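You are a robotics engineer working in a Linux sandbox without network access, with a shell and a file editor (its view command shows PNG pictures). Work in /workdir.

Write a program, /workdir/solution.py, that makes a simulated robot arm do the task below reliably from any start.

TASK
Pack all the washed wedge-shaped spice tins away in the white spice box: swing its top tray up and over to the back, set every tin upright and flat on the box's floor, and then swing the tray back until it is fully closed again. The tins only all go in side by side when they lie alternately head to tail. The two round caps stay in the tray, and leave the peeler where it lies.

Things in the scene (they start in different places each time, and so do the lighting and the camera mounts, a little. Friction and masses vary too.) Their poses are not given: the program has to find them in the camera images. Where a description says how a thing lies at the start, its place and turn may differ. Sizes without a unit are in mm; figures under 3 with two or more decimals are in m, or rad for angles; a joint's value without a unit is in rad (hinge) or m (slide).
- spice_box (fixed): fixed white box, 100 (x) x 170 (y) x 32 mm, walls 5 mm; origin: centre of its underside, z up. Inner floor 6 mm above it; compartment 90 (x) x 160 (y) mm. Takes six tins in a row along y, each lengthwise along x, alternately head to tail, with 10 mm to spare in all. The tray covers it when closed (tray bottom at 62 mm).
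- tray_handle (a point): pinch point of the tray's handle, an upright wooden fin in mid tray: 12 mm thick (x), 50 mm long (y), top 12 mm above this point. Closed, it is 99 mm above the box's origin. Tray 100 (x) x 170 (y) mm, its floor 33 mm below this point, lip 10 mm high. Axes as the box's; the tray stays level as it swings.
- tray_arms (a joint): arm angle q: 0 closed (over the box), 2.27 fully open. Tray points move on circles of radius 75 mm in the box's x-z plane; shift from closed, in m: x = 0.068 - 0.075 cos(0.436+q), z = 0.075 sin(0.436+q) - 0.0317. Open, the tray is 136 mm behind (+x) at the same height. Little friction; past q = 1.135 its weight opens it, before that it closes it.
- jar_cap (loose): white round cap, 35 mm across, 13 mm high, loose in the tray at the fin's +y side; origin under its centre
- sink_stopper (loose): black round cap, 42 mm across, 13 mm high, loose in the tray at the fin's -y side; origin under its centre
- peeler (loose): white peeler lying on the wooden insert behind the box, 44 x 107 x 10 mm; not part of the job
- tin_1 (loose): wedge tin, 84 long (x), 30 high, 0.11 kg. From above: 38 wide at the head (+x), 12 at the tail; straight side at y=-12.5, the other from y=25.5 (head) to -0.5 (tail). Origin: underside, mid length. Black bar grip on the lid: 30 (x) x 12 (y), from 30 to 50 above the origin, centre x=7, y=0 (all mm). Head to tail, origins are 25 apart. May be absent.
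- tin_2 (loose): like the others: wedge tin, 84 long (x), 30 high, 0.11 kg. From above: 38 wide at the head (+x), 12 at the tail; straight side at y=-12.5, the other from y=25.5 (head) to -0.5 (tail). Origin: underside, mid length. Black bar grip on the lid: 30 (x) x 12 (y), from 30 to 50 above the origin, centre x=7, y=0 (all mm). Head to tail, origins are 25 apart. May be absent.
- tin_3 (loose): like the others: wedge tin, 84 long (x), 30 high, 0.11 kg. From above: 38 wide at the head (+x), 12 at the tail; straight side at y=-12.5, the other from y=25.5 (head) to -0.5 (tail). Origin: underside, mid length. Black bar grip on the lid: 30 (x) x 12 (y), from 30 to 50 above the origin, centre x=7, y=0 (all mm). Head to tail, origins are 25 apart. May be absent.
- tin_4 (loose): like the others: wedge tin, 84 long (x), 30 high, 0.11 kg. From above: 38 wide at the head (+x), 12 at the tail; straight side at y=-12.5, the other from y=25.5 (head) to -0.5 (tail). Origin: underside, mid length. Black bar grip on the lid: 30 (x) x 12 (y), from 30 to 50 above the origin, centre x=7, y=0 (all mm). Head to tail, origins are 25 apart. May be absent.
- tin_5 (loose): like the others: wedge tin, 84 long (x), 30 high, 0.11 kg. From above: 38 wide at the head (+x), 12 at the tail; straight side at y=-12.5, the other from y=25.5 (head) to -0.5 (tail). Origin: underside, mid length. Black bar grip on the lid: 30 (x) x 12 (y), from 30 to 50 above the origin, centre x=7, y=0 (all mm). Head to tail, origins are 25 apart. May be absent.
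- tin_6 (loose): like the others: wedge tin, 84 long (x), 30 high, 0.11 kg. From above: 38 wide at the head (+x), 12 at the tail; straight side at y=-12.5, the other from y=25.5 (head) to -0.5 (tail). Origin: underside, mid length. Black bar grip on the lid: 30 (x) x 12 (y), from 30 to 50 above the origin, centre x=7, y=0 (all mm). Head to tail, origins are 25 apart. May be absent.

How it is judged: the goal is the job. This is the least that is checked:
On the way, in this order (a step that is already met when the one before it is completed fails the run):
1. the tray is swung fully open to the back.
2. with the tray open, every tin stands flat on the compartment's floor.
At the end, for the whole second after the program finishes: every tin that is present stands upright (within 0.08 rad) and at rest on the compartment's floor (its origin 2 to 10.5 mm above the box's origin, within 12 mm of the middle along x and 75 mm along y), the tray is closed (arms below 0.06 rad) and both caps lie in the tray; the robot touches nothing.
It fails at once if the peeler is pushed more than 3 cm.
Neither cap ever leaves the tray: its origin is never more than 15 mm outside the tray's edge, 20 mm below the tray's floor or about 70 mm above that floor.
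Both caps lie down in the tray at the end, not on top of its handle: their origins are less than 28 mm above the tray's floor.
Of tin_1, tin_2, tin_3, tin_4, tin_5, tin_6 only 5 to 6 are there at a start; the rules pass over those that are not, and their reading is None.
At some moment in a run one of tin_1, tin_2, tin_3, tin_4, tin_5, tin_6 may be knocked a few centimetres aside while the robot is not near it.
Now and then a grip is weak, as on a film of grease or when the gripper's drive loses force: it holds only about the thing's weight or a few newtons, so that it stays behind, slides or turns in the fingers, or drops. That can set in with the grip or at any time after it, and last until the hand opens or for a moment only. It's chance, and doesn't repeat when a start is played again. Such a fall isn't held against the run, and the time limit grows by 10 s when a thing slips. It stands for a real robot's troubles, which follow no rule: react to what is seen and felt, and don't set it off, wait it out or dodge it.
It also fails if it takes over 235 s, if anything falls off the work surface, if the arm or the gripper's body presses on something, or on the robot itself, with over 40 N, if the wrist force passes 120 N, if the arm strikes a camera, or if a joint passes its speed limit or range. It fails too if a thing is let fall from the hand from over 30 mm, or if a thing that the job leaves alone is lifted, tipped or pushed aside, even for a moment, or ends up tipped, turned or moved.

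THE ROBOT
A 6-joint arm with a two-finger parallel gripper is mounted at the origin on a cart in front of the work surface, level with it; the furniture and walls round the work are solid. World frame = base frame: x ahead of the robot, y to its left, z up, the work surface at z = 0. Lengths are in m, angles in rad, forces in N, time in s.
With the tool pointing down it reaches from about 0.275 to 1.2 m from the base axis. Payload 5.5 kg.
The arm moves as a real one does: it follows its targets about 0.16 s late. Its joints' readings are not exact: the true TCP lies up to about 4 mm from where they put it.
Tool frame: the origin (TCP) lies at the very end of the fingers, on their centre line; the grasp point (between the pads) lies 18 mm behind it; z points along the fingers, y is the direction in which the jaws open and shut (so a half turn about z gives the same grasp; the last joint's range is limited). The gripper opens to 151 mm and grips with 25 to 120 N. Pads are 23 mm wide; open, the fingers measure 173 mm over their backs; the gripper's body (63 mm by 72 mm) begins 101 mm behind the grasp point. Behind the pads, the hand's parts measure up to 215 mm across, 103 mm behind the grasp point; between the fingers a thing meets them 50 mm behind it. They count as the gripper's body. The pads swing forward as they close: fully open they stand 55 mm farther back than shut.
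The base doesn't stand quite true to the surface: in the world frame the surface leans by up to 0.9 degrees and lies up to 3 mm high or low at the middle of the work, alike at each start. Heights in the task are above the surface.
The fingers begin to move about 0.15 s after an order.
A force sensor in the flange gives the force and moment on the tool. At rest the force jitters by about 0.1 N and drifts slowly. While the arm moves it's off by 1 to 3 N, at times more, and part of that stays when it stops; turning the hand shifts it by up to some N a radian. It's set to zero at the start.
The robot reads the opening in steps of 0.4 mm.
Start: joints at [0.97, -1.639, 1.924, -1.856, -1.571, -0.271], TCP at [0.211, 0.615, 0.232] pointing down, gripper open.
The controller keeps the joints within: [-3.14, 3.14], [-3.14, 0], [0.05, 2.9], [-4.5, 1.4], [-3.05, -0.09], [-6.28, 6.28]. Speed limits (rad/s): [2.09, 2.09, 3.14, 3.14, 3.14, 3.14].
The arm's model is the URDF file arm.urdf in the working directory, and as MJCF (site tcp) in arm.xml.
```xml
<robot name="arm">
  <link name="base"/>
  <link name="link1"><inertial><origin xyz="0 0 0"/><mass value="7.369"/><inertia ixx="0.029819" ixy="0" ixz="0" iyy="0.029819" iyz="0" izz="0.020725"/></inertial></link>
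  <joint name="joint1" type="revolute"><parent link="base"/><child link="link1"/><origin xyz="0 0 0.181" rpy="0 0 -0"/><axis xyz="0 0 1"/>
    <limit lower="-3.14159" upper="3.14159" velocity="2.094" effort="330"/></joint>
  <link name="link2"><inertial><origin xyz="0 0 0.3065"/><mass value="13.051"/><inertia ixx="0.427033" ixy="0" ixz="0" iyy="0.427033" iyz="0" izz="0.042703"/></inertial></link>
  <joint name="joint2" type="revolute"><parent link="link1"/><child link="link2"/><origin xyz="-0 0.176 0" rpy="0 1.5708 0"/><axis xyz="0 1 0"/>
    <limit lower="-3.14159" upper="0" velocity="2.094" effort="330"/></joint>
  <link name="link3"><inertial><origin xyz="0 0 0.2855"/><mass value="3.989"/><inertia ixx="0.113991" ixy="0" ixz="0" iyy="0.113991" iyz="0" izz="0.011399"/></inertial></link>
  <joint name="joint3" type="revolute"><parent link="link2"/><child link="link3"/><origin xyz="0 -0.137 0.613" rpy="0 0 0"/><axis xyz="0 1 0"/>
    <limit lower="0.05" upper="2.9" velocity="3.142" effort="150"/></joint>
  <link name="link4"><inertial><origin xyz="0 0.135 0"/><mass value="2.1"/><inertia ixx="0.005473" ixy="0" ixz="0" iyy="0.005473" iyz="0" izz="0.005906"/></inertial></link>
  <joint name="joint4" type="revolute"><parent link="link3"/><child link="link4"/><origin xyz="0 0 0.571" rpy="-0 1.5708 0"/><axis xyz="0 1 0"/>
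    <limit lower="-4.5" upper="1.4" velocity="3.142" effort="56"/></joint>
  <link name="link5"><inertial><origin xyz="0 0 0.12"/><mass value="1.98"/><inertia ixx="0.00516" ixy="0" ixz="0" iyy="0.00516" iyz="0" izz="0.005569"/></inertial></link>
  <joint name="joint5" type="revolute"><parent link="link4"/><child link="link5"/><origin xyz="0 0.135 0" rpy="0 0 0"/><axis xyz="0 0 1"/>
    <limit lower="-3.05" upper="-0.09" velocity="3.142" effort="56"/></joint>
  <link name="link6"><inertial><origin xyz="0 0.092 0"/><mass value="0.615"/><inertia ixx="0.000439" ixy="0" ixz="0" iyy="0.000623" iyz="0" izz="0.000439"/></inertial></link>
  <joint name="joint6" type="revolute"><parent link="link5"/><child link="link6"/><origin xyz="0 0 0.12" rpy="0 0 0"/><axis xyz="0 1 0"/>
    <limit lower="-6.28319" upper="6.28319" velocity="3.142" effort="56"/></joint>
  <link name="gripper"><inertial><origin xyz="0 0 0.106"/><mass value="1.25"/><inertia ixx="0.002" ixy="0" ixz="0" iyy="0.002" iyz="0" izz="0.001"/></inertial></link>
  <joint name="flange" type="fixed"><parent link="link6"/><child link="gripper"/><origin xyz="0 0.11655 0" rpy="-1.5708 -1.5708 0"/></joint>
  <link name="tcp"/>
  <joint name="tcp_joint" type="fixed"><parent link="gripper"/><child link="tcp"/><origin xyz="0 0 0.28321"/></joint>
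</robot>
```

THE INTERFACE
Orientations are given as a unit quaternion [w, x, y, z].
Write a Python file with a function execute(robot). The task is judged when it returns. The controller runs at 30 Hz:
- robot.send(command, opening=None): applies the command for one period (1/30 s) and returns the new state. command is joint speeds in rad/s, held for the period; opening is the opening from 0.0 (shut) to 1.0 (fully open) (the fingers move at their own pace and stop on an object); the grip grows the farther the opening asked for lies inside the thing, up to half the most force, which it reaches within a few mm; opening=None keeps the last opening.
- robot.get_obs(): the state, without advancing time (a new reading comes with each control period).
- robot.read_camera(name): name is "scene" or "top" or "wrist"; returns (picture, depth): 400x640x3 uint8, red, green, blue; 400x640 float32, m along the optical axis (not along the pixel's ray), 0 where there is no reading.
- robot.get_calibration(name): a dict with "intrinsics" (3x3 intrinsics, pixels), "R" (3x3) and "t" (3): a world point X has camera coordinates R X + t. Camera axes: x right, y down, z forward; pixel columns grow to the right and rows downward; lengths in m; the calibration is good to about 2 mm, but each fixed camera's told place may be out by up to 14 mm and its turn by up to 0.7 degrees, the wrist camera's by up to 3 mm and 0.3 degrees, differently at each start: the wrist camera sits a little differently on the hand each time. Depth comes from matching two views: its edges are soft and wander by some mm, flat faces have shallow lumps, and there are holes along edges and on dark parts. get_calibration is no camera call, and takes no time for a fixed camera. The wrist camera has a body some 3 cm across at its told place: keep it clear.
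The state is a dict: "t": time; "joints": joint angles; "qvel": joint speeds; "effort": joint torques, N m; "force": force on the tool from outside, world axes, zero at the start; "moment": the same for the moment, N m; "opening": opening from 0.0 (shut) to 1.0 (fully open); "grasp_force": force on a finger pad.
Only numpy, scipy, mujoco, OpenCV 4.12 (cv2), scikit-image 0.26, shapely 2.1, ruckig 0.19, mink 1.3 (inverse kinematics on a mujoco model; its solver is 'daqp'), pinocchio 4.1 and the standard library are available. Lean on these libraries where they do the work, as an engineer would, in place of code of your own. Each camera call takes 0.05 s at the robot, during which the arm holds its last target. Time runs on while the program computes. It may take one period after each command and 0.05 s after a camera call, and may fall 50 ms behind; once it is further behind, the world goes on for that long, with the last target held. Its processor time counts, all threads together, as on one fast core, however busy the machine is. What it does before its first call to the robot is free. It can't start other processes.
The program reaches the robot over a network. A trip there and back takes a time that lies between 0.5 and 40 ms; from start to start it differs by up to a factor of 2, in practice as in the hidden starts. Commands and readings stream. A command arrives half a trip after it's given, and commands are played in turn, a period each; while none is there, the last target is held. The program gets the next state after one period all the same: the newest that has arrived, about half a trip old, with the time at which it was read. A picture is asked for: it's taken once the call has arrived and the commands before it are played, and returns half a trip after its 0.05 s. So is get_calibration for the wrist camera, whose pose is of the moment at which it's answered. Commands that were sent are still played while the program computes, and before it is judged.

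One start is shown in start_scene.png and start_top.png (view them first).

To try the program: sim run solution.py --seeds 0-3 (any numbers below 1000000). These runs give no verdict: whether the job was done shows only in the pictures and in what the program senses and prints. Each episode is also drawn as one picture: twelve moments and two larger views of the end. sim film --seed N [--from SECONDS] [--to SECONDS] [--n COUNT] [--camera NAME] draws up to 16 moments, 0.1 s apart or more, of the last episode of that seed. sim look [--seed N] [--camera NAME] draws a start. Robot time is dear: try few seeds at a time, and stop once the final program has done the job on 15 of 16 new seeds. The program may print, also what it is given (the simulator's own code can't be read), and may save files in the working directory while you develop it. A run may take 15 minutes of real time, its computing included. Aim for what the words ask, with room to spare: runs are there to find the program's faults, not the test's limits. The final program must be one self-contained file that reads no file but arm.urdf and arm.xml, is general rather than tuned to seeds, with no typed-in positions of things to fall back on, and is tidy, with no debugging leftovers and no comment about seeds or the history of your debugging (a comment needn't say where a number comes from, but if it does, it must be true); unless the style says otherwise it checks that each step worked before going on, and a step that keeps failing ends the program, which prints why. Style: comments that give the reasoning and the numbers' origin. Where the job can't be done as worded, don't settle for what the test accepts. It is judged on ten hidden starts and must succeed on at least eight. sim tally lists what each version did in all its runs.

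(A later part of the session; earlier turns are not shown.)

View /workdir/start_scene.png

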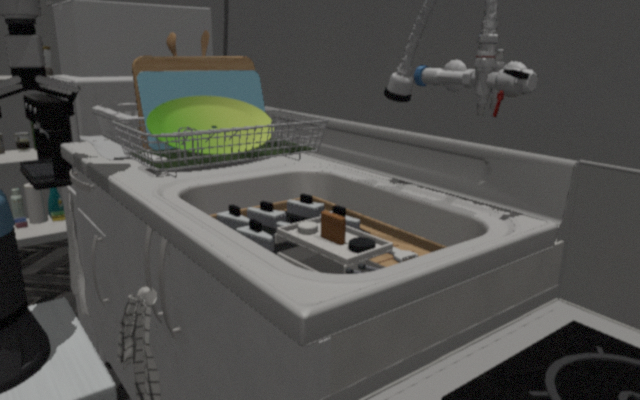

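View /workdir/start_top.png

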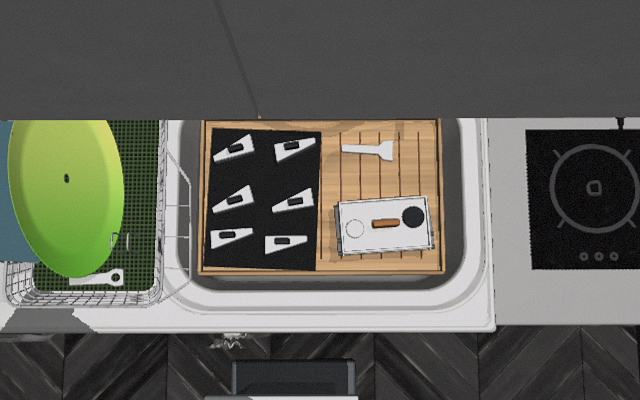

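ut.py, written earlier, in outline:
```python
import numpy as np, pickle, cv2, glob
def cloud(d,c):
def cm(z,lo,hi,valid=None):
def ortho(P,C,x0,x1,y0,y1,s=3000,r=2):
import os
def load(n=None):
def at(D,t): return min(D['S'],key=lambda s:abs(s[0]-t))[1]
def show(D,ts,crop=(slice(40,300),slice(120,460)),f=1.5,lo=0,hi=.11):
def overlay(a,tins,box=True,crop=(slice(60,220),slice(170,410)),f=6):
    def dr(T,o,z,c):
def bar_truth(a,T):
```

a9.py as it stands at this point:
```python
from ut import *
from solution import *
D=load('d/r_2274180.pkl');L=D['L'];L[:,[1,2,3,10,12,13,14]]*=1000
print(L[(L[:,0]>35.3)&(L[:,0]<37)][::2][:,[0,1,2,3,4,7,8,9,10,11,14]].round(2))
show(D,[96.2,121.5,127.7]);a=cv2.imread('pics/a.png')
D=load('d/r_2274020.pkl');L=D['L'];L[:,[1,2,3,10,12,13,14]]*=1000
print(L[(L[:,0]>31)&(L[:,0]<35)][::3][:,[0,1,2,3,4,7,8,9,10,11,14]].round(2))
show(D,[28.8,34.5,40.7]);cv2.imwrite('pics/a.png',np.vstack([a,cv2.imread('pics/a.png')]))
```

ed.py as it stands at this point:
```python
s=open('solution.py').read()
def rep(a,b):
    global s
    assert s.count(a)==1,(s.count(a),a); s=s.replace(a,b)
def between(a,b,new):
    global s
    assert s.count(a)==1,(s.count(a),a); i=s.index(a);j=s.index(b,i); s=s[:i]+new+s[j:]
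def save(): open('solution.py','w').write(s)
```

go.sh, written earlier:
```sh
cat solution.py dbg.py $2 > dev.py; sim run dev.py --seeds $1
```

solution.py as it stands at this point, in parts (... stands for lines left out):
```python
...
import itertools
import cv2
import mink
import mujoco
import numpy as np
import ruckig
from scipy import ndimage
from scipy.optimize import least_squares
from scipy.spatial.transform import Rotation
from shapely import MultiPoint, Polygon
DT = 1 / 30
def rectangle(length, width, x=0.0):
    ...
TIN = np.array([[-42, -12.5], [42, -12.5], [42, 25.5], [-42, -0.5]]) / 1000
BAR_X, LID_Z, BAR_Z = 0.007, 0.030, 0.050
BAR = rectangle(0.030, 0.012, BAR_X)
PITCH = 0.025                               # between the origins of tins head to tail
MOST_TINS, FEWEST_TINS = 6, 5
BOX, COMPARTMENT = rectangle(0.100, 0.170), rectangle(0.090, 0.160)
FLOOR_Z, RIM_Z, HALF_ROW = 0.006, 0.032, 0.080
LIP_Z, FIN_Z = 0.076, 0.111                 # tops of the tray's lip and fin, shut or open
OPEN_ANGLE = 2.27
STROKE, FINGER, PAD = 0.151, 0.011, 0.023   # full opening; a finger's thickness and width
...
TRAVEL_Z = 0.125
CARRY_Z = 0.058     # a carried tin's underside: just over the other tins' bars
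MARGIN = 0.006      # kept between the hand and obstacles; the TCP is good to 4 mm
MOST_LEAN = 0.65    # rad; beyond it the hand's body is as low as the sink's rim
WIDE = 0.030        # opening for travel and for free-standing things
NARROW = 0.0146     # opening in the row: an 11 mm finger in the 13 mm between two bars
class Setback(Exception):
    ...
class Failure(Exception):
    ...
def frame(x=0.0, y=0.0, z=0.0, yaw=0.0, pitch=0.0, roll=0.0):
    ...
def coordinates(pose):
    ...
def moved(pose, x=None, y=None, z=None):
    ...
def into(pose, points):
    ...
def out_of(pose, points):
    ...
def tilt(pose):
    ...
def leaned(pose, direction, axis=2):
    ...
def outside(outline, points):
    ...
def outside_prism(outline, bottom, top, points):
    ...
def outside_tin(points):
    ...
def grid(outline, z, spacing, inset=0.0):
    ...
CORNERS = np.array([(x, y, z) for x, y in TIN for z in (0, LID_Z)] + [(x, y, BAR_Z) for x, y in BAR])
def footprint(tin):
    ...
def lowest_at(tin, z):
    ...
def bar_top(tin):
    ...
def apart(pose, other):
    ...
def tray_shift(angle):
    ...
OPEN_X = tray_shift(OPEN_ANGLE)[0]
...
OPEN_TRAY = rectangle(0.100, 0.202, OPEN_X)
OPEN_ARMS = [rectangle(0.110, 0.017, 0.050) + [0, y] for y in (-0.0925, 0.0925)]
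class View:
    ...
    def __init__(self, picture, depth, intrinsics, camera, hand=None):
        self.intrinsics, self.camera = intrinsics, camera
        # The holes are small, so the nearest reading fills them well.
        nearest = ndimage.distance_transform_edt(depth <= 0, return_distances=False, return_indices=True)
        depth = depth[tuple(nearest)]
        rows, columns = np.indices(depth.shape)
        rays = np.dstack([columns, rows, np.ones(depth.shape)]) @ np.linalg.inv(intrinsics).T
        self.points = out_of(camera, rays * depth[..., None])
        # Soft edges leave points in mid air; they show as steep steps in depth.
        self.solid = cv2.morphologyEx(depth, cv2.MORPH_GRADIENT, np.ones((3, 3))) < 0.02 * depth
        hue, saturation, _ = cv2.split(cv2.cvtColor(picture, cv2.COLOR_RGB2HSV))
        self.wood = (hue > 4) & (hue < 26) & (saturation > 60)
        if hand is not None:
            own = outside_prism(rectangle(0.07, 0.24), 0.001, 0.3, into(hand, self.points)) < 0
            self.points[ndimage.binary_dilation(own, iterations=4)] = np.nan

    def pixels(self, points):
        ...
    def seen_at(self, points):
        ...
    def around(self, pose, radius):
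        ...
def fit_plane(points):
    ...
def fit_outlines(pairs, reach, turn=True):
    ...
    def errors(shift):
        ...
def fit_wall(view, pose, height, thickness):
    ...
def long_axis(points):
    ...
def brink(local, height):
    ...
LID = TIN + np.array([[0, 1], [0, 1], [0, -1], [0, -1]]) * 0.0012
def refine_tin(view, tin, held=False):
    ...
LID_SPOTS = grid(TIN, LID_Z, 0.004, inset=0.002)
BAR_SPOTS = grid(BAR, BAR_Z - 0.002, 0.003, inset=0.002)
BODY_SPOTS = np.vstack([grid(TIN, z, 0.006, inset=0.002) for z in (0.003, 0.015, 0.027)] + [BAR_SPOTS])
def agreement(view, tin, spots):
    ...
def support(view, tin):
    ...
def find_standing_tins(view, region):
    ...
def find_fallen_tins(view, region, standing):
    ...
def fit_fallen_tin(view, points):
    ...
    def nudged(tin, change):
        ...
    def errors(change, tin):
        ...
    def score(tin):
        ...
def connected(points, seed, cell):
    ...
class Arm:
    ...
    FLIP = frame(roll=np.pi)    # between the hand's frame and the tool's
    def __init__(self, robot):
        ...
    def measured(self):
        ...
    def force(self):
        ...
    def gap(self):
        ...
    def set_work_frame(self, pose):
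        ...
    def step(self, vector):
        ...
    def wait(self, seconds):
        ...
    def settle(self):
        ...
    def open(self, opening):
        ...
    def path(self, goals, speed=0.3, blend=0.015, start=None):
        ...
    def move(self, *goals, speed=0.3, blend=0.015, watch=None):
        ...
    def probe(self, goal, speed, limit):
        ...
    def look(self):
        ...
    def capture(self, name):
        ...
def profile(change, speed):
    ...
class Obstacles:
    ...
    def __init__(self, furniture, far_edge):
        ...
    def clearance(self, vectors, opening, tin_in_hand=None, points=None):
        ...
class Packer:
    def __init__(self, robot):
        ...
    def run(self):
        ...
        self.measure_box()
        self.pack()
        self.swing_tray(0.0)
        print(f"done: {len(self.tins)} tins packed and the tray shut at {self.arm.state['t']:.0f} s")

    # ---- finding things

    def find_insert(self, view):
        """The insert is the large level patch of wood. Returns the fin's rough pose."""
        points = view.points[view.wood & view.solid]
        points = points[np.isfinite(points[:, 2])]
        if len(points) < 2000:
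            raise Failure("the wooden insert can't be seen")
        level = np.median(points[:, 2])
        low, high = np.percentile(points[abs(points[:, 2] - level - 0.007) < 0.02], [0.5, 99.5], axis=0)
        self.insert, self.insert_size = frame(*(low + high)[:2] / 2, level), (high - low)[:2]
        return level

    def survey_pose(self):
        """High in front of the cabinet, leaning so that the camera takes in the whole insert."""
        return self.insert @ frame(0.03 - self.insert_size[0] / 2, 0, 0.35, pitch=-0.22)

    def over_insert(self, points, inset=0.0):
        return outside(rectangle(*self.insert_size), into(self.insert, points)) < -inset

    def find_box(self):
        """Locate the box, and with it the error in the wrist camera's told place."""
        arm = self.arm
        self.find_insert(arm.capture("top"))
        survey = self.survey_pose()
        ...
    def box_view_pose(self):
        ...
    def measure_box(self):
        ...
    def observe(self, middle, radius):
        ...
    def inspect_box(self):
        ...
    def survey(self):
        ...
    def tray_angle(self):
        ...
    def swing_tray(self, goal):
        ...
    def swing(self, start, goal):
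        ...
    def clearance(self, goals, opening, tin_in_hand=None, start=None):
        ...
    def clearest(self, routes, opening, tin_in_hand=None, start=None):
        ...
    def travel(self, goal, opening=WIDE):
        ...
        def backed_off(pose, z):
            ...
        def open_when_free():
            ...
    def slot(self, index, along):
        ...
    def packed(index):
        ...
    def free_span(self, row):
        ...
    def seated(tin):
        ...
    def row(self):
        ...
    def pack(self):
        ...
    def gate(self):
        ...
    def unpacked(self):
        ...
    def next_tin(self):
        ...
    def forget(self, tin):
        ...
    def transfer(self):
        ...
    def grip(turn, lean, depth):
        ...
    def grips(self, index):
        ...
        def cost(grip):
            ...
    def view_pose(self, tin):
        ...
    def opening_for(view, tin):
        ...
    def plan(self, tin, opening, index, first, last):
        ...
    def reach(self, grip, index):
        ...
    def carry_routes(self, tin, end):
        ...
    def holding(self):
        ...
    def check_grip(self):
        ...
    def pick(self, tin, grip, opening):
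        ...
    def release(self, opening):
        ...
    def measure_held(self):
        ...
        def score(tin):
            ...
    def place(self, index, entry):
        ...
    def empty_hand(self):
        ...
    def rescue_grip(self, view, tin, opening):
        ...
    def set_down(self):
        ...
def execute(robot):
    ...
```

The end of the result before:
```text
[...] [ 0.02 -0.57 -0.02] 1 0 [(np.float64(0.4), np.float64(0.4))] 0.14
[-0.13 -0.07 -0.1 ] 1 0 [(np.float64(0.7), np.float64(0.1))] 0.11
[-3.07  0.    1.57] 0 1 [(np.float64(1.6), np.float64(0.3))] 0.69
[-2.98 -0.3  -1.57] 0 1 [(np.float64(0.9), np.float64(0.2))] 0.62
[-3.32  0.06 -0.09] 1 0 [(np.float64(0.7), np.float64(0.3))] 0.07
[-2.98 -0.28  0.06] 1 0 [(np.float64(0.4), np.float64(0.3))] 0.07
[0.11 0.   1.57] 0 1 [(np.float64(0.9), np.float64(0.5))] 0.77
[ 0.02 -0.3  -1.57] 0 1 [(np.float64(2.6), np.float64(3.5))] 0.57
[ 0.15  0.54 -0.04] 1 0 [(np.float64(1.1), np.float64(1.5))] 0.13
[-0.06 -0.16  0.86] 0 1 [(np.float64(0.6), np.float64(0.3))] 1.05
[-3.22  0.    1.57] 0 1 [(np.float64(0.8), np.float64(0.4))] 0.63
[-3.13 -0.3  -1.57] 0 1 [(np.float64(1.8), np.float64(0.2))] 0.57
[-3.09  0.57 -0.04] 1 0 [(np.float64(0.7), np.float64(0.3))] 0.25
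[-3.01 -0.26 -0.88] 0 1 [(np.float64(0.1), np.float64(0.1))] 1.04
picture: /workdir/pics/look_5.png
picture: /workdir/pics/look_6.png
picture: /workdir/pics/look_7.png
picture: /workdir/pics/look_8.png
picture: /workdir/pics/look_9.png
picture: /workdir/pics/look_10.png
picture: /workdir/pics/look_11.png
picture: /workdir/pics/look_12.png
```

```bash
cd /workdir; python3 -c "
import cv2,numpy as np
I=[cv2.imread('pics/look_%d.png'%i)[90:300,150:490] for i in range(5,13)]
cv2.imwrite('pics/a.png',np.vstack([np.hstack(I[:4]),np.hstack(I[4:])]))"
```

View /workdir/pics/a.png

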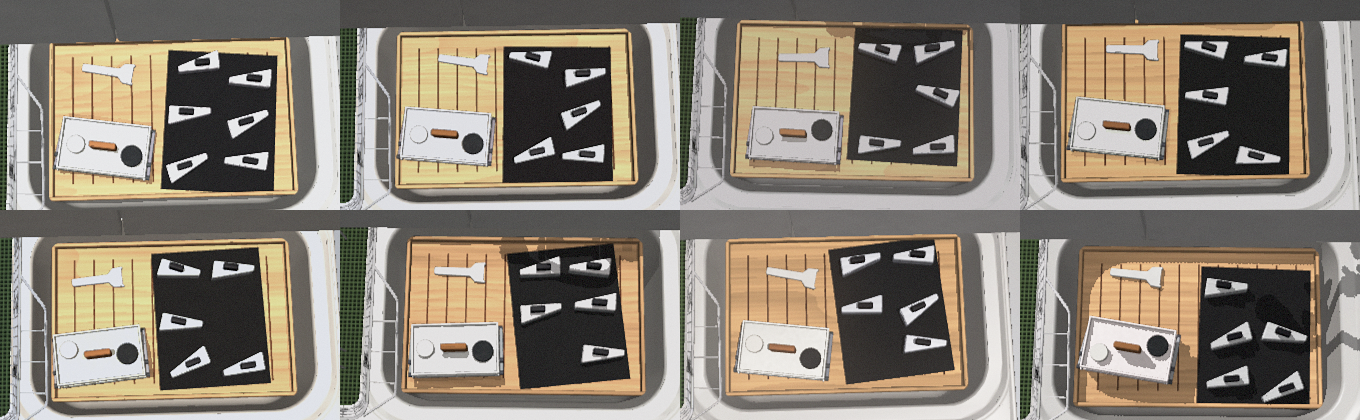

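```bash
cd /workdir; for s in 12 13 14 15 16 17 18 19 1000 1001 50000 50001 777777 777778 999998 999999; do sim look --seed $s --camera top; done >/dev/null; python3 -c "
import cv2,numpy as np
I=[cv2.imread('pics/look_%d.png'%i)[90:300,150:490] for i in range(13,29)]
cv2.imwrite('pics/a.png',np.vstack([np.hstack(I[i:i+4]) for i in (0,4,8,12)]))
for i in range(5,29):
  h=cv2.cvtColor(cv2.imread('pics/look_%d.png'%i)[130:260,220:430],cv2.COLOR_BGR2HSV).reshape(-1,3);h=h[(h[:,1]>40)&(h[:,2]>90)];print(i,np.percentile(h[:,0],[2,50,98]),np.percentile(h[:,1],[10,50]))
"
```

View /workdir/pics/a.png

```text
5 [12. 20. 26.] [80. 91.]
6 [12. 21. 27.] [82. 91.]
7 [13. 19. 25.] [77. 87.]
8 [12. 16. 20.] [101. 109.]
9 [10. 23. 29.] [79. 90.]
10 [11. 16. 20.] [ 97. 108.]
11 [12. 15. 17.] [104. 108.]
12 [12. 15. 17.] [103. 108.]
13 [12. 16. 17.] [100. 103.]
14 [12. 17. 18.] [102. 106.]
15 [13. 16. 17.] [104. 107.]
16 [11. 17. 23.] [86. 98.]
17 [11. 17. 22.] [100. 108.]
18 [11. 15. 17.] [103. 113.]
19 [13. 18. 19.] [101. 105.]
20 [11. 15. 16.] [103. 107.]
21 [11. 17. 20.] [100. 108.]
22 [12. 18. 23.] [ 89. 100.]
23 [12. 18. 22.] [ 94. 104.]
24 [12. 16. 18.] [102.1 107. ]
25 [12. 16. 17.] [106. 109.]
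26 [11. 17. 19.] [108. 112.]
27 [13. 18. 20.] [95. 98.]
28 [13. 16. 18.] [107. 110.]
```

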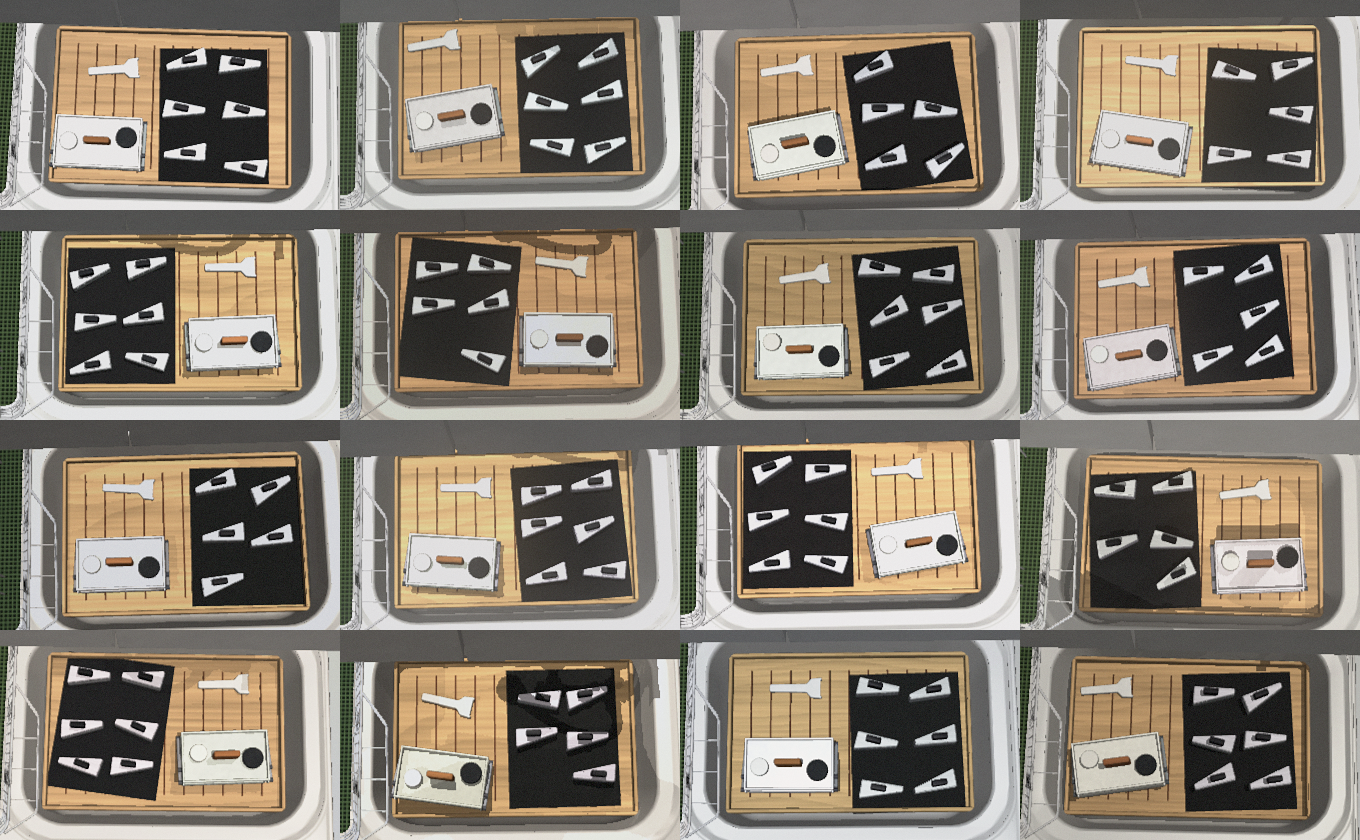

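```bash
cd /workdir; cat > a9.py <<'E'
from ut import *
from solution import *
o=[]
for n in ('d/r_2273906.pkl','d/r_2274180.pkl'):
  D=load(n);a=D['S'][1][1];V=View(*a);im=a[0][...,::-1].copy();im2=im.copy();im2[V.wood&V.solid]=(0,0,255);o.append(np.hstack([im,im2]));print(a[3][:3,3],V.points[0,320],V.points[230,320])
cv2.imwrite('pics/a.png',np.vstack(o))
E
python3 a9.py
```

View /workdir/pics/a.png

```text
[ 0.4641 -0.254   0.6708] [ 0.6863 -0.2514  0.0879] [ 0.3379 -0.2514  0.1763]
[ 0.4854 -0.2825  0.6818] [ 0.7124 -0.2799  0.0863] [ 0.355  -0.2798  0.1705]
```

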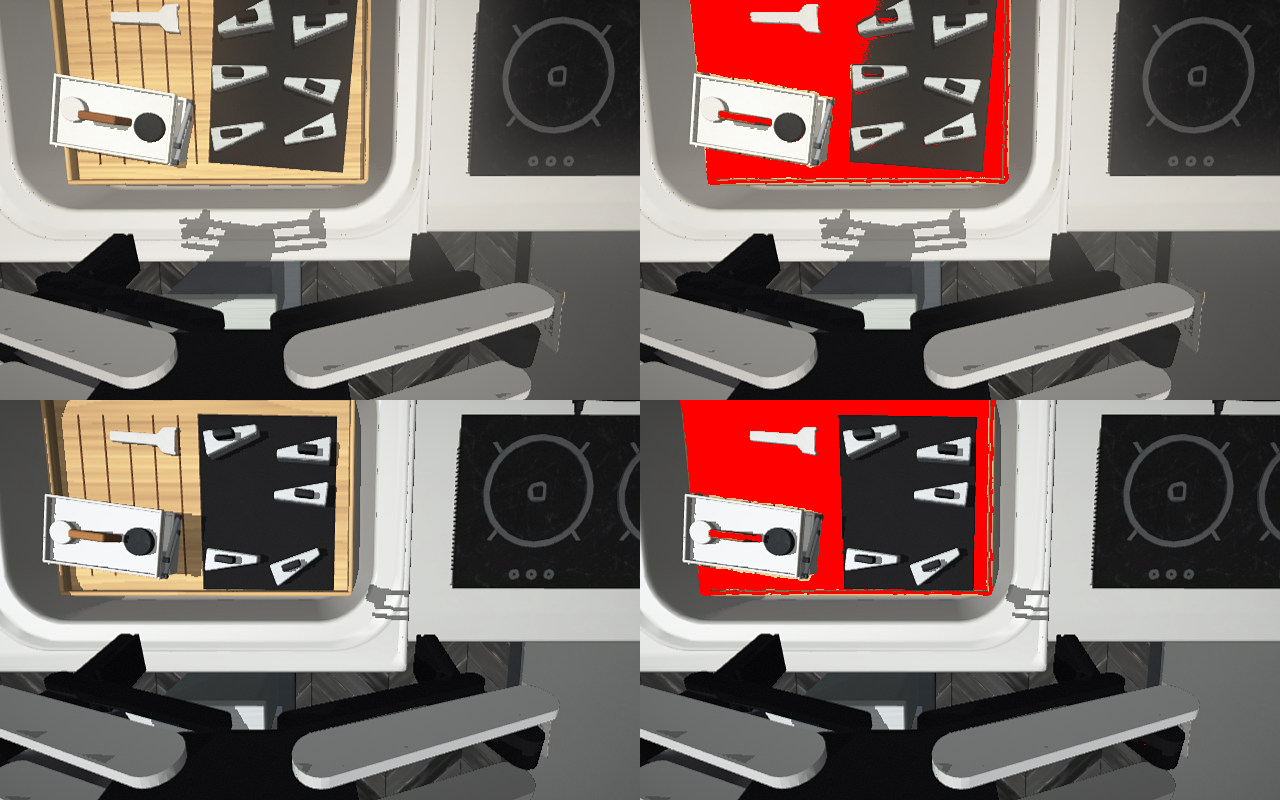

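```bash
cd /workdir; python3 - <<'E'
from ed import *
rep('''        hue, saturation, _ = cv2.split(cv2.cvtColor(picture, cv2.COLOR_RGB2HSV))
        self.wood = (hue > 4) & (hue < 26) & (saturation > 60)''','''        # Over the lightings seen, the wood's hue is 10 to 29 and its saturation about 100.
        self.wood = cv2.inRange(cv2.cvtColor(picture, cv2.COLOR_RGB2HSV), (4, 55, 25), (31, 255, 255)) > 0''')
between('    def find_insert(','    def over_insert','''    def find_insert(self, view):
        """The insert is the largest level patch of wood, rim included. Returns its height."""
        wood = ndimage.binary_opening(view.wood) & np.isfinite(view.points[..., 2])
        if wood.sum() < 2000:
            raise Failure("the wooden insert can't be seen")
        level = np.median(view.points[wood, 2])
        wood &= abs(view.points[..., 2] - level - 0.007) < 0.02
        patches = ndimage.label(cv2.dilate(wood.astype(np.uint8), np.ones((9, 9))))[0]
        points = view.points[wood & (patches == np.bincount(patches[wood]).argmax())]
        low, high = np.percentile(points, [0.5, 99.5], axis=0)
        self.insert, self.insert_size = frame(*(low + high)[:2] / 2, level), (high - low)[:2]
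        return level

    def survey_pose(self):
        """High in front of the cabinet, leaning so that the camera takes in the whole insert."""
        return self.insert @ frame(0.03 - self.insert_size[0] / 2, 0, 0.35, pitch=-0.29)

''')
save()
E
cat > a9.py <<'E'
from ut import *
from solution import *
for n in sorted(glob.glob('d/r_*')):
  D=load(n)
  for i in (0,1):
    V=View(*D['S'][i][1]);P=Packer.__new__(Packer);P.find_insert(V);print(P.insert[:3,3],P.insert_size)
E
python3 a9.py; bash go.sh 16-17
```

```text
[ 0.5634 -0.0853  0.0941] [0.3199 0.4909]
[ 0.5522 -0.0869  0.091 ] [0.3109 0.4882]
[ 0.5634 -0.0853  0.0941] [0.3199 0.4909]
[ 0.5521 -0.0867  0.0909] [0.311  0.4886]
[ 0.5455 -0.0679  0.0825] [0.3167 0.492 ]
[ 0.5414 -0.086   0.0908] [0.2884 0.4869]
[ 0.5551 -0.0966  0.0889] [0.3162 0.4929]
[ 0.5478 -0.0866  0.0907] [0.2994 0.4885]
[ 0.5692 -0.082   0.0931] [0.3224 0.4938]
[ 0.5549 -0.0898  0.0886] [0.3148 0.4875]
seed 16: stopped at 235.01 s: out of time (235.01 s, 5.58 s of it while the program computed)
  peaks (forces smoothed over 0.04 s; joint_speed as a share of its limit): {'wrist_N': 73.98, 'joint_speed': 0.82}
  printed:
    found the box and 6 tins
      16.1 find_box ('(491.6 -190.0 86.8 | 2.2 0.5 0.7)', array([ 1.759 ,  0.5514, -2.5592]), '(68.7 100.6 0.0 | -2.2 0.0 -0.0)', array([0.3177, 0.4897]), ['(60.3 269.1 2.4 | -276.0 0.0 0.0)', '(170.2 161.6 2.8 | -263.9 0.0 0.0)', '(-24.1 158.4 2.6 | -285.5 0.4 -5.5)', '(63.1 177.7 2.9 | -86.5 0.0 0.0)', '(-31.1 285.1 2.1 | -83.6 0.0 0.0)', '(157.6 277.1 2.1 | -259.0 0.0 0.0)'], 4655)
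      24.8 tray_angle 2.27
      26.7 measure_box (490.8 -190.4 86.8 | 2.1 0.5 0.7)
      28.5 observe (-20.5 174.2 -1.5 | -110.5 0.0 0.0)0.98 (65.2 177.6 -1.7 | -85.4 0.0 0.0)0.99
      28.5 plan grip (7.0 0.0 32.0 | -180.0 0.0 0.0) open 30.0 legs 3 entry -61.5 span -67.5 54.5
      36.5 measure_held (5.5 -0.4 -33.0 | -180.0 0.0 0.0) gap 7.6 F 62
      43.6 observe (-1.9 -66.5 5.7 | 0.5 0.0 0.0)1.00
      45.6 observe (65.7 177.9 -2.1 | -85.4 0.0 0.0)1.00
      45.6 plan grip (7.0 0.0 32.0 | 0.0 0.0 0.0) open 30.0 legs 3 entry -34.5 span -40.5 67.5
      51.8 measure_held (-5.7 -0.3 -32.8 | 0.0 0.0 0.0) gap 7.6 F 61
      58.9 observe (-2.3 -67.0 5.7 | 0.8 0.0 0.0)0.96 (0.4 -41.6 5.7 | -179.5 0.0 0.0)1.00
      62.5 observe (3.9 -40.4 7.9 | -179.9 0.0 0.0)0.91 (-2.1 -66.4 7.8 | -0.4 0.0 0.0)0.88 (173.2 162.4 0.7 | -264.5 0.0 0.0)0.84 (-28.4 286.3 0.2 | -83.5 0.0 0.0)0.95 (160.8 278.2 0.1 | -259.7 0.0 0.0)0.81 (62.4 270.4 0.4 | -276.4 0.0 0.0)0.80
      66.2 observe (-2.1 -67.3 5.6 | 1.1 0.0 0.0)0.99 (0.4 -41.8 5.6 | -179.7 0.0 0.0)1.00
      68.3 observe (-28.7 287.7 -2.7 | -82.6 0.0 0.0)0.96 (62.5 272.2 -2.8 | -275.6 0.0 0.0)0.97
      68.3 plan grip (7.0 0.0 32.0 | -180.0 0.0 0.0) open 30.0 legs 3 entry -10.5 span -16.5 54.5
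      74.4 measure_held (5.3 -0.7 -32.9 | -180.0 0.0 0.0) gap 7.6 F 61
      81.5 observe (-1.6 -67.4 5.7 | 0.7 0.0 0.0)0.98 (-2.9 -17.6 5.7 | 0.5 0.0 0.0)0.97 (0.2 -41.7 5.7 | -179.0 0.0 0.0)0.99
      83.3 observe (-30.6 287.9 -2.0 | -83.0 0.0 0.0)0.99
      83.3 plan grip (7.0 0.0 32.0 | 0.0 0.0 0.0) open 30.0 legs 3 entry 15.0 span 9.0 67.5
      90.1 measure_held (-6.6 -0.2 -33.1 | 0.0 0.0 0.0) gap 7.6 F 61
      97.2 observe (0.4 7.7 5.6 | -179.7 0.0 0.0)1.00 (-2.3 -67.4 5.7 | 0.5 0.0 0.0)0.97 (-3.1 -17.7 5.7 | 1.0 0.0 0.0)0.97 (0.0 -41.8 5.7 | -178.9 0.0 0.0)0.99
      100.9 observe (-2.5 -16.3 7.7 | 2.4 0.0 0.0)0.83 (3.6 -41.1 7.8 | -179.9 0.0 0.0)0.88 (-2.5 -66.8 7.9 | -1.8 0.0 0.0)0.87 (3.5 8.8 7.5 | -178.5 0.0 0.0)0.90 (172.3 162.5 0.8 | -265.3 0.0 0.0)0.78 (160.5 278.0 0.3 | -259.9 0.0 0.0)0.76
      104.6 observe (0.6 7.6 5.5 | -179.4 0.0 0.0)1.00 (-1.8 -67.8 5.7 | -0.2 0.0 0.0)0.96 (-2.9 -17.9 5.7 | 1.2 0.0 0.0)0.98 (0.2 -41.8 5.7 | -178.6 0.0 0.0)0.99
      106.8 observe (172.4 164.8 -2.6 | -264.9 0.0 0.0)1.00
      106.8 plan grip (7.0 0.0 32.0 | -180.0 0.0 0.0) open 30.0 legs 3 entry 39.5 span 33.5 54.5
      112.5 measure_held (6.2 -0.4 -33.0 | -180.0 0.0 0.0) gap 7.6 F 62
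      119.7 observe (0.4 7.0 5.5 | -179.8 0.0 0.0)1.00 (-2.4 32.1 5.6 | 0.3 0.0 0.0)0.96 (-2.4 -67.7 5.8 | 1.0 0.0 0.0)0.97 (-3.1 -17.9 5.7 | 0.5 0.0 0.0)0.95 (0.2 -41.8 5.7 | -179.4 0.0 0.0)0.99
      121.8 observe (159.3 281.3 -3.0 | -259.0 0.0 0.0)0.97
    122 s: a tin has moved
      123.8 observe (0.2 -41.9 5.7 | -179.4 0.0 0.0)0.97 (-2.9 -17.7 5.7 | 0.8 0.0 0.0)0.97 (0.4 7.0 5.5 | -179.7 0.0 0.0)1.00 (-2.3 32.1 5.5 | 0.5 0.0 0.0)0.99 (-1.6 -67.7 5.7 | 0.7 0.0 0.0)1.00
    124 s: a tin has moved
      126.0 observe (159.2 281.4 -3.0 | -258.8 0.0 0.0)0.99
      126.0 plan grip (7.0 0.0 32.0 | -180.0 0.0 0.0) open 30.0 legs 3 entry 38.5 span 32.5 54.5
      133.4 measure_held (6.0 -0.6 -33.5 | -180.0 0.0 0.0) gap 7.2 F 62
    134 s: the hand ran into something
      139.0 set_down ('(2.5 158.5 -1.5 | 0.0 0.0 0.0)', 'hand', '(8.6 157.9 56.1 | -180.0 0.0 0.0)')
      140.3 observe (0.9 158.5 -1.5 | 0.4 0.0 0.0)1.00
      140.3 plan grip (7.0 0.0 32.0 | -180.0 0.0 0.0) open 30.0 legs 3 entry 38.5 span 32.5 54.5
      145.1 measure_held (5.4 -0.3 -33.1 | -180.0 0.0 0.0) gap 7.6 F 61
    146 s: the hand ran into something
      150.6 set_down ('(2.5 158.5 -1.5 | 0.0 0.0 0.0)', 'hand', '(7.9 158.2 55.5 | -180.0 0.0 0.0)')
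      151.9 observe (0.5 158.4 -1.6 | -0.1 0.0 0.0)1.00
      151.9 plan grip (7.0 0.0 32.0 | -180.0 0.0 0.0) open 30.0 legs 3 entry 38.5 span 32.5 54.5
      156.6 measure_held (5.3 -0.2 -32.9 | -180.0 0.0 0.0) gap 7.6 F 61
    157 s: the hand ran into something
      162.2 set_down ('(2.6 158.4 -1.4 | 0.0 0.0 0.0)', 'hand', '(7.8 158.2 55.4 | -180.0 0.0 0.0)')
      163.5 observe (1.1 158.5 -1.5 | 0.1 0.0 0.0)1.00
      163.5 plan grip (7.0 0.0 32.0 | -180.0 0.0 0.0) open 30.0 legs 3 entry 38.5 span 32.5 54.5
      168.4 measure_held (5.2 -0.3 -33.0 | -180.0 0.0 0.0) gap 7.6 F 61
    169 s: the hand ran into something
      173.9 set_down ('(2.6 158.4 -1.4 | 0.0 0.0 0.0)', 'hand', '(7.8 158.1 55.6 | -180.0 0.0 0.0)')
      175.3 observe (1.0 158.5 -1.5 | -0.5 0.0 0.0)0.99
      175.3 plan grip (7.0 0.0 32.0 | -180.0 0.0 0.0) open 30.0 legs 3 entry 38.5 span 32.5 54.5
      180.1 measure_held (6.0 -0.3 -33.0 | -180.0 0.0 0.0) gap 7.6 F 61
    181 s: the hand ran into something
      185.6 set_down ('(2.5 158.4 -1.5 | 0.0 0.0 0.0)', 'hand', '(8.6 158.1 55.5 | -180.0 0.0 0.0)')
      186.9 observe (0.7 158.2 -1.5 | -0.3 0.0 0.0)1.00
      186.9 plan grip (7.0 0.0 32.0 | -180.0 0.0 0.0) open 30.0 legs 3 entry 38.5 span 32.5 54.5
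      191.7 measure_held (4.8 -0.4 -33.0 | -180.0 0.0 0.0) gap 7.6 F 61
    192 s: the hand ran into something
      197.4 set_down ('(2.6 158.4 -1.5 | 0.0 0.0 0.0)', 'hand', '(7.4 158.0 55.5 | -180.0 0.0 0.0)')
      198.8 observe (0.6 158.3 -1.5 | -0.1 0.0 0.0)1.00
      198.8 plan grip (7.0 0.0 32.0 | -180.0 0.0 0.0) open 30.0 legs 3 entry 38.5 span 32.5 54.5
      203.6 measure_held (5.2 -0.3 -32.9 | -180.0 0.0 0.0) gap 7.6 F 61
    204 s: the hand ran into something
      209.1 set_down ('(2.6 158.4 -1.4 | 0.0 0.0 0.0)', 'hand', '(7.8 158.1 55.5 | -180.0 0.0 0.0)')
      210.4 observe (0.9 158.3 -1.5 | -0.1 0.0 0.0)1.00
      210.4 plan grip (7.0 0.0 32.0 | -180.0 0.0 0.0) open 30.0 legs 3 entry 38.5 span 32.5 54.5
      215.3 measure_held (5.2 -0.3 -33.1 | -180.0 0.0 0.0) gap 7.6 F 61
    216 s: the hand ran into something
      220.8 set_down ('(2.5 158.5 -1.5 | 0.0 0.0 0.0)', 'hand', '(7.8 158.2 55.6 | -180.0 0.0 0.0)')
      222.1 observe (0.4 158.3 -1.5 | -0.3 0.0 0.0)1.00
      222.1 plan grip (7.0 0.0 32.0 | -180.0 0.0 0.0) open 30.0 legs 3 entry 38.5 span 32.5 54.5
      226.9 measure_held (5.0 -0.2 -33.0 | -180.0 0.0 0.0) gap 7.6 F 61
    228 s: the hand ran into something
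      232.4 set_down ('(2.6 158.4 -1.5 | 0.0 0.0 -0.0)', 'hand', '(7.5 158.2 55.5 | -180.0 0.0 0.0)')
      233.7 observe (1.1 158.4 -1.5 | -0.2 0.0 0.0)1.00
      233.7 plan grip (7.0 0.0 32.0 | -180.0 0.0 0.0) open 30.0 legs 3 entry 38.5 span 32.5 54.5
seed 17: ran (130.62 s, 2.85 s of it while the program computed)
  peaks (forces smoothed over 0.04 s; joint_speed as a share of its limit): {'wrist_N': 12.76, 'joint_speed': 0.82}
  printed:
    found the box and 5 tins
      15.8 find_box ('(492.0 -180.7 86.8 | -1.9 0.5 0.7)', array([-1.9617,  0.8737, -1.157 ]), '(62.7 95.0 0.0 | 1.9 0.0 0.0)', array([0.3139, 0.4952]), ['(153.5 150.0 1.1 | -285.5 0.0 0.0)', '(146.2 256.0 0.4 | -273.6 0.0 0.0)', '(-36.7 150.7 0.5 | -293.2 -0.5 -3.0)', '(74.8 157.7 0.9 | -78.9 0.0 0.0)', '(73.0 260.9 0.5 | -274.8 0.0 0.0)'], 4667)
      24.6 tray_angle 2.27
      26.4 measure_box (491.4 -181.3 86.8 | -1.9 0.5 0.7)
      28.2 observe (-34.1 167.7 -1.7 | -115.9 0.0 0.0)1.00
      28.2 plan grip (7.0 0.0 32.0 | -180.0 0.0 0.0) open 30.0 legs 3 entry -61.5 span -67.5 54.5
      36.2 measure_held (5.0 -0.1 -32.5 | -180.0 0.0 0.0) gap 7.6 F 61
      43.3 observe (-2.8 -67.2 5.3 | -0.4 0.0 0.0)0.99
      45.4 observe (70.7 264.2 -2.7 | -274.0 0.0 0.0)1.00 (143.1 258.7 -2.7 | -272.6 0.0 0.0)0.99
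      45.4 plan grip (7.0 0.0 32.0 | 0.0 0.0 0.0) open 30.0 legs 3 entry -35.0 span -41.0 67.5
      51.6 measure_held (-7.4 0.1 -33.2 | 0.0 0.0 0.0) gap 7.6 F 62
      58.9 observe (-2.8 -67.6 5.3 | -0.3 0.0 0.0)0.96 (0.4 -42.1 5.4 | -180.1 0.0 0.0)0.99
      61.1 observe (143.8 258.7 -3.8 | -272.3 0.0 0.0)1.00
      61.1 plan grip (7.0 0.0 32.0 | -180.0 0.0 0.0) open 30.0 legs 3 entry -11.0 span -17.0 54.5
      67.1 measure_held (5.6 -0.2 -32.4 | -180.0 0.0 0.0) gap 7.6 F 62
      74.2 observe (-2.5 -17.1 5.3 | -0.2 0.0 0.0)0.98 (-2.5 -68.2 5.3 | -0.1 0.0 0.0)0.95 (-0.0 -41.8 5.4 | -178.9 0.0 0.0)0.99
      77.8 observe (2.4 -40.4 6.0 | -178.9 0.0 0.0)0.95 (-2.7 -17.0 6.0 | 0.4 0.0 0.0)0.85 (-2.9 -66.5 6.2 | -0.0 0.0 0.0)0.79 (14.7 159.9 -0.9 | -82.5 0.0 0.0)0.98 (152.5 151.0 -0.9 | -286.6 0.0 0.0)0.81
      81.4 observe (0.1 -42.0 5.3 | -179.1 0.0 0.0)0.99 (-2.9 -17.4 5.2 | -0.2 0.0 0.0)0.98 (-2.6 -68.1 5.3 | -0.3 0.0 0.0)0.98
      83.6 observe (13.7 161.1 -2.0 | -81.8 0.0 0.0)1.00
      83.6 plan grip (7.0 0.0 32.0 | 0.0 0.0 0.0) open 30.0 legs 3 entry 15.0 span 9.0 67.5
      89.5 measure_held (-6.1 -0.0 -32.4 | 0.0 0.0 0.0) gap 7.6 F 61
      96.5 observe (-0.1 8.1 5.3 | -179.8 0.0 0.0)1.00 (-2.7 -17.6 5.3 | 0.9 0.0 0.0)0.98 (0.1 -41.9 5.4 | -179.7 0.0 0.0)1.00 (-2.9 -67.9 5.3 | -0.0 0.0 0.0)0.96
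      98.6 observe (151.5 152.6 -2.9 | -285.1 0.0 0.0)1.00
      98.6 plan grip (7.0 0.0 32.0 | -180.0 0.0 0.0) open 30.0 legs 4 entry 39.5 span 33.5 54.5
      104.7 measure_held (5.8 -0.1 -32.3 | -180.0 0.0 0.0) gap 7.6 F 62
      111.8 observe (-3.1 -17.9 5.3 | 0.5 0.0 0.0)0.97 (-0.1 7.0 5.3 | -179.5 0.0 0.0)1.00 (-2.6 -68.3 5.4 | -0.7 0.0 0.0)0.96 (-1.7 32.5 5.4 | -0.4 0.0 0.0)1.00 (0.1 -42.1 5.3 | -179.4 0.0 0.0)1.00
      115.4 observe (-2.6 -67.0 6.2 | -0.0 0.0 0.0)0.84 (-1.3 33.2 5.5 | -0.8 0.0 0.0)0.85 (2.5 9.0 5.8 | -179.0 0.0 0.0)0.97 (2.5 -41.2 6.2 | -180.5 0.0 0.0)0.87 (-2.3 -17.4 5.9 | 2.4 0.0 0.0)0.89
      119.1 observe (-3.0 -17.9 5.2 | 0.1 0.0 0.0)0.93 (-1.8 32.5 5.3 | -0.1 0.0 0.0)0.99 (0.0 -42.2 5.4 | -179.6 0.0 0.0)0.98 (-2.4 -68.0 5.4 | -0.5 0.0 0.0)0.97 (-0.2 7.1 5.2 | -179.1 0.0 0.0)1.00
      129.2 tray_angle 0.0
    done: 5 tins packed and the tray shut at 129 s
    d/r_2280683.pkl
seed 16 drawn, picture: /workdir/pics/film_11_16.png
seed 17 drawn, picture: /workdir/pics/film_11_17.png
2 run
```

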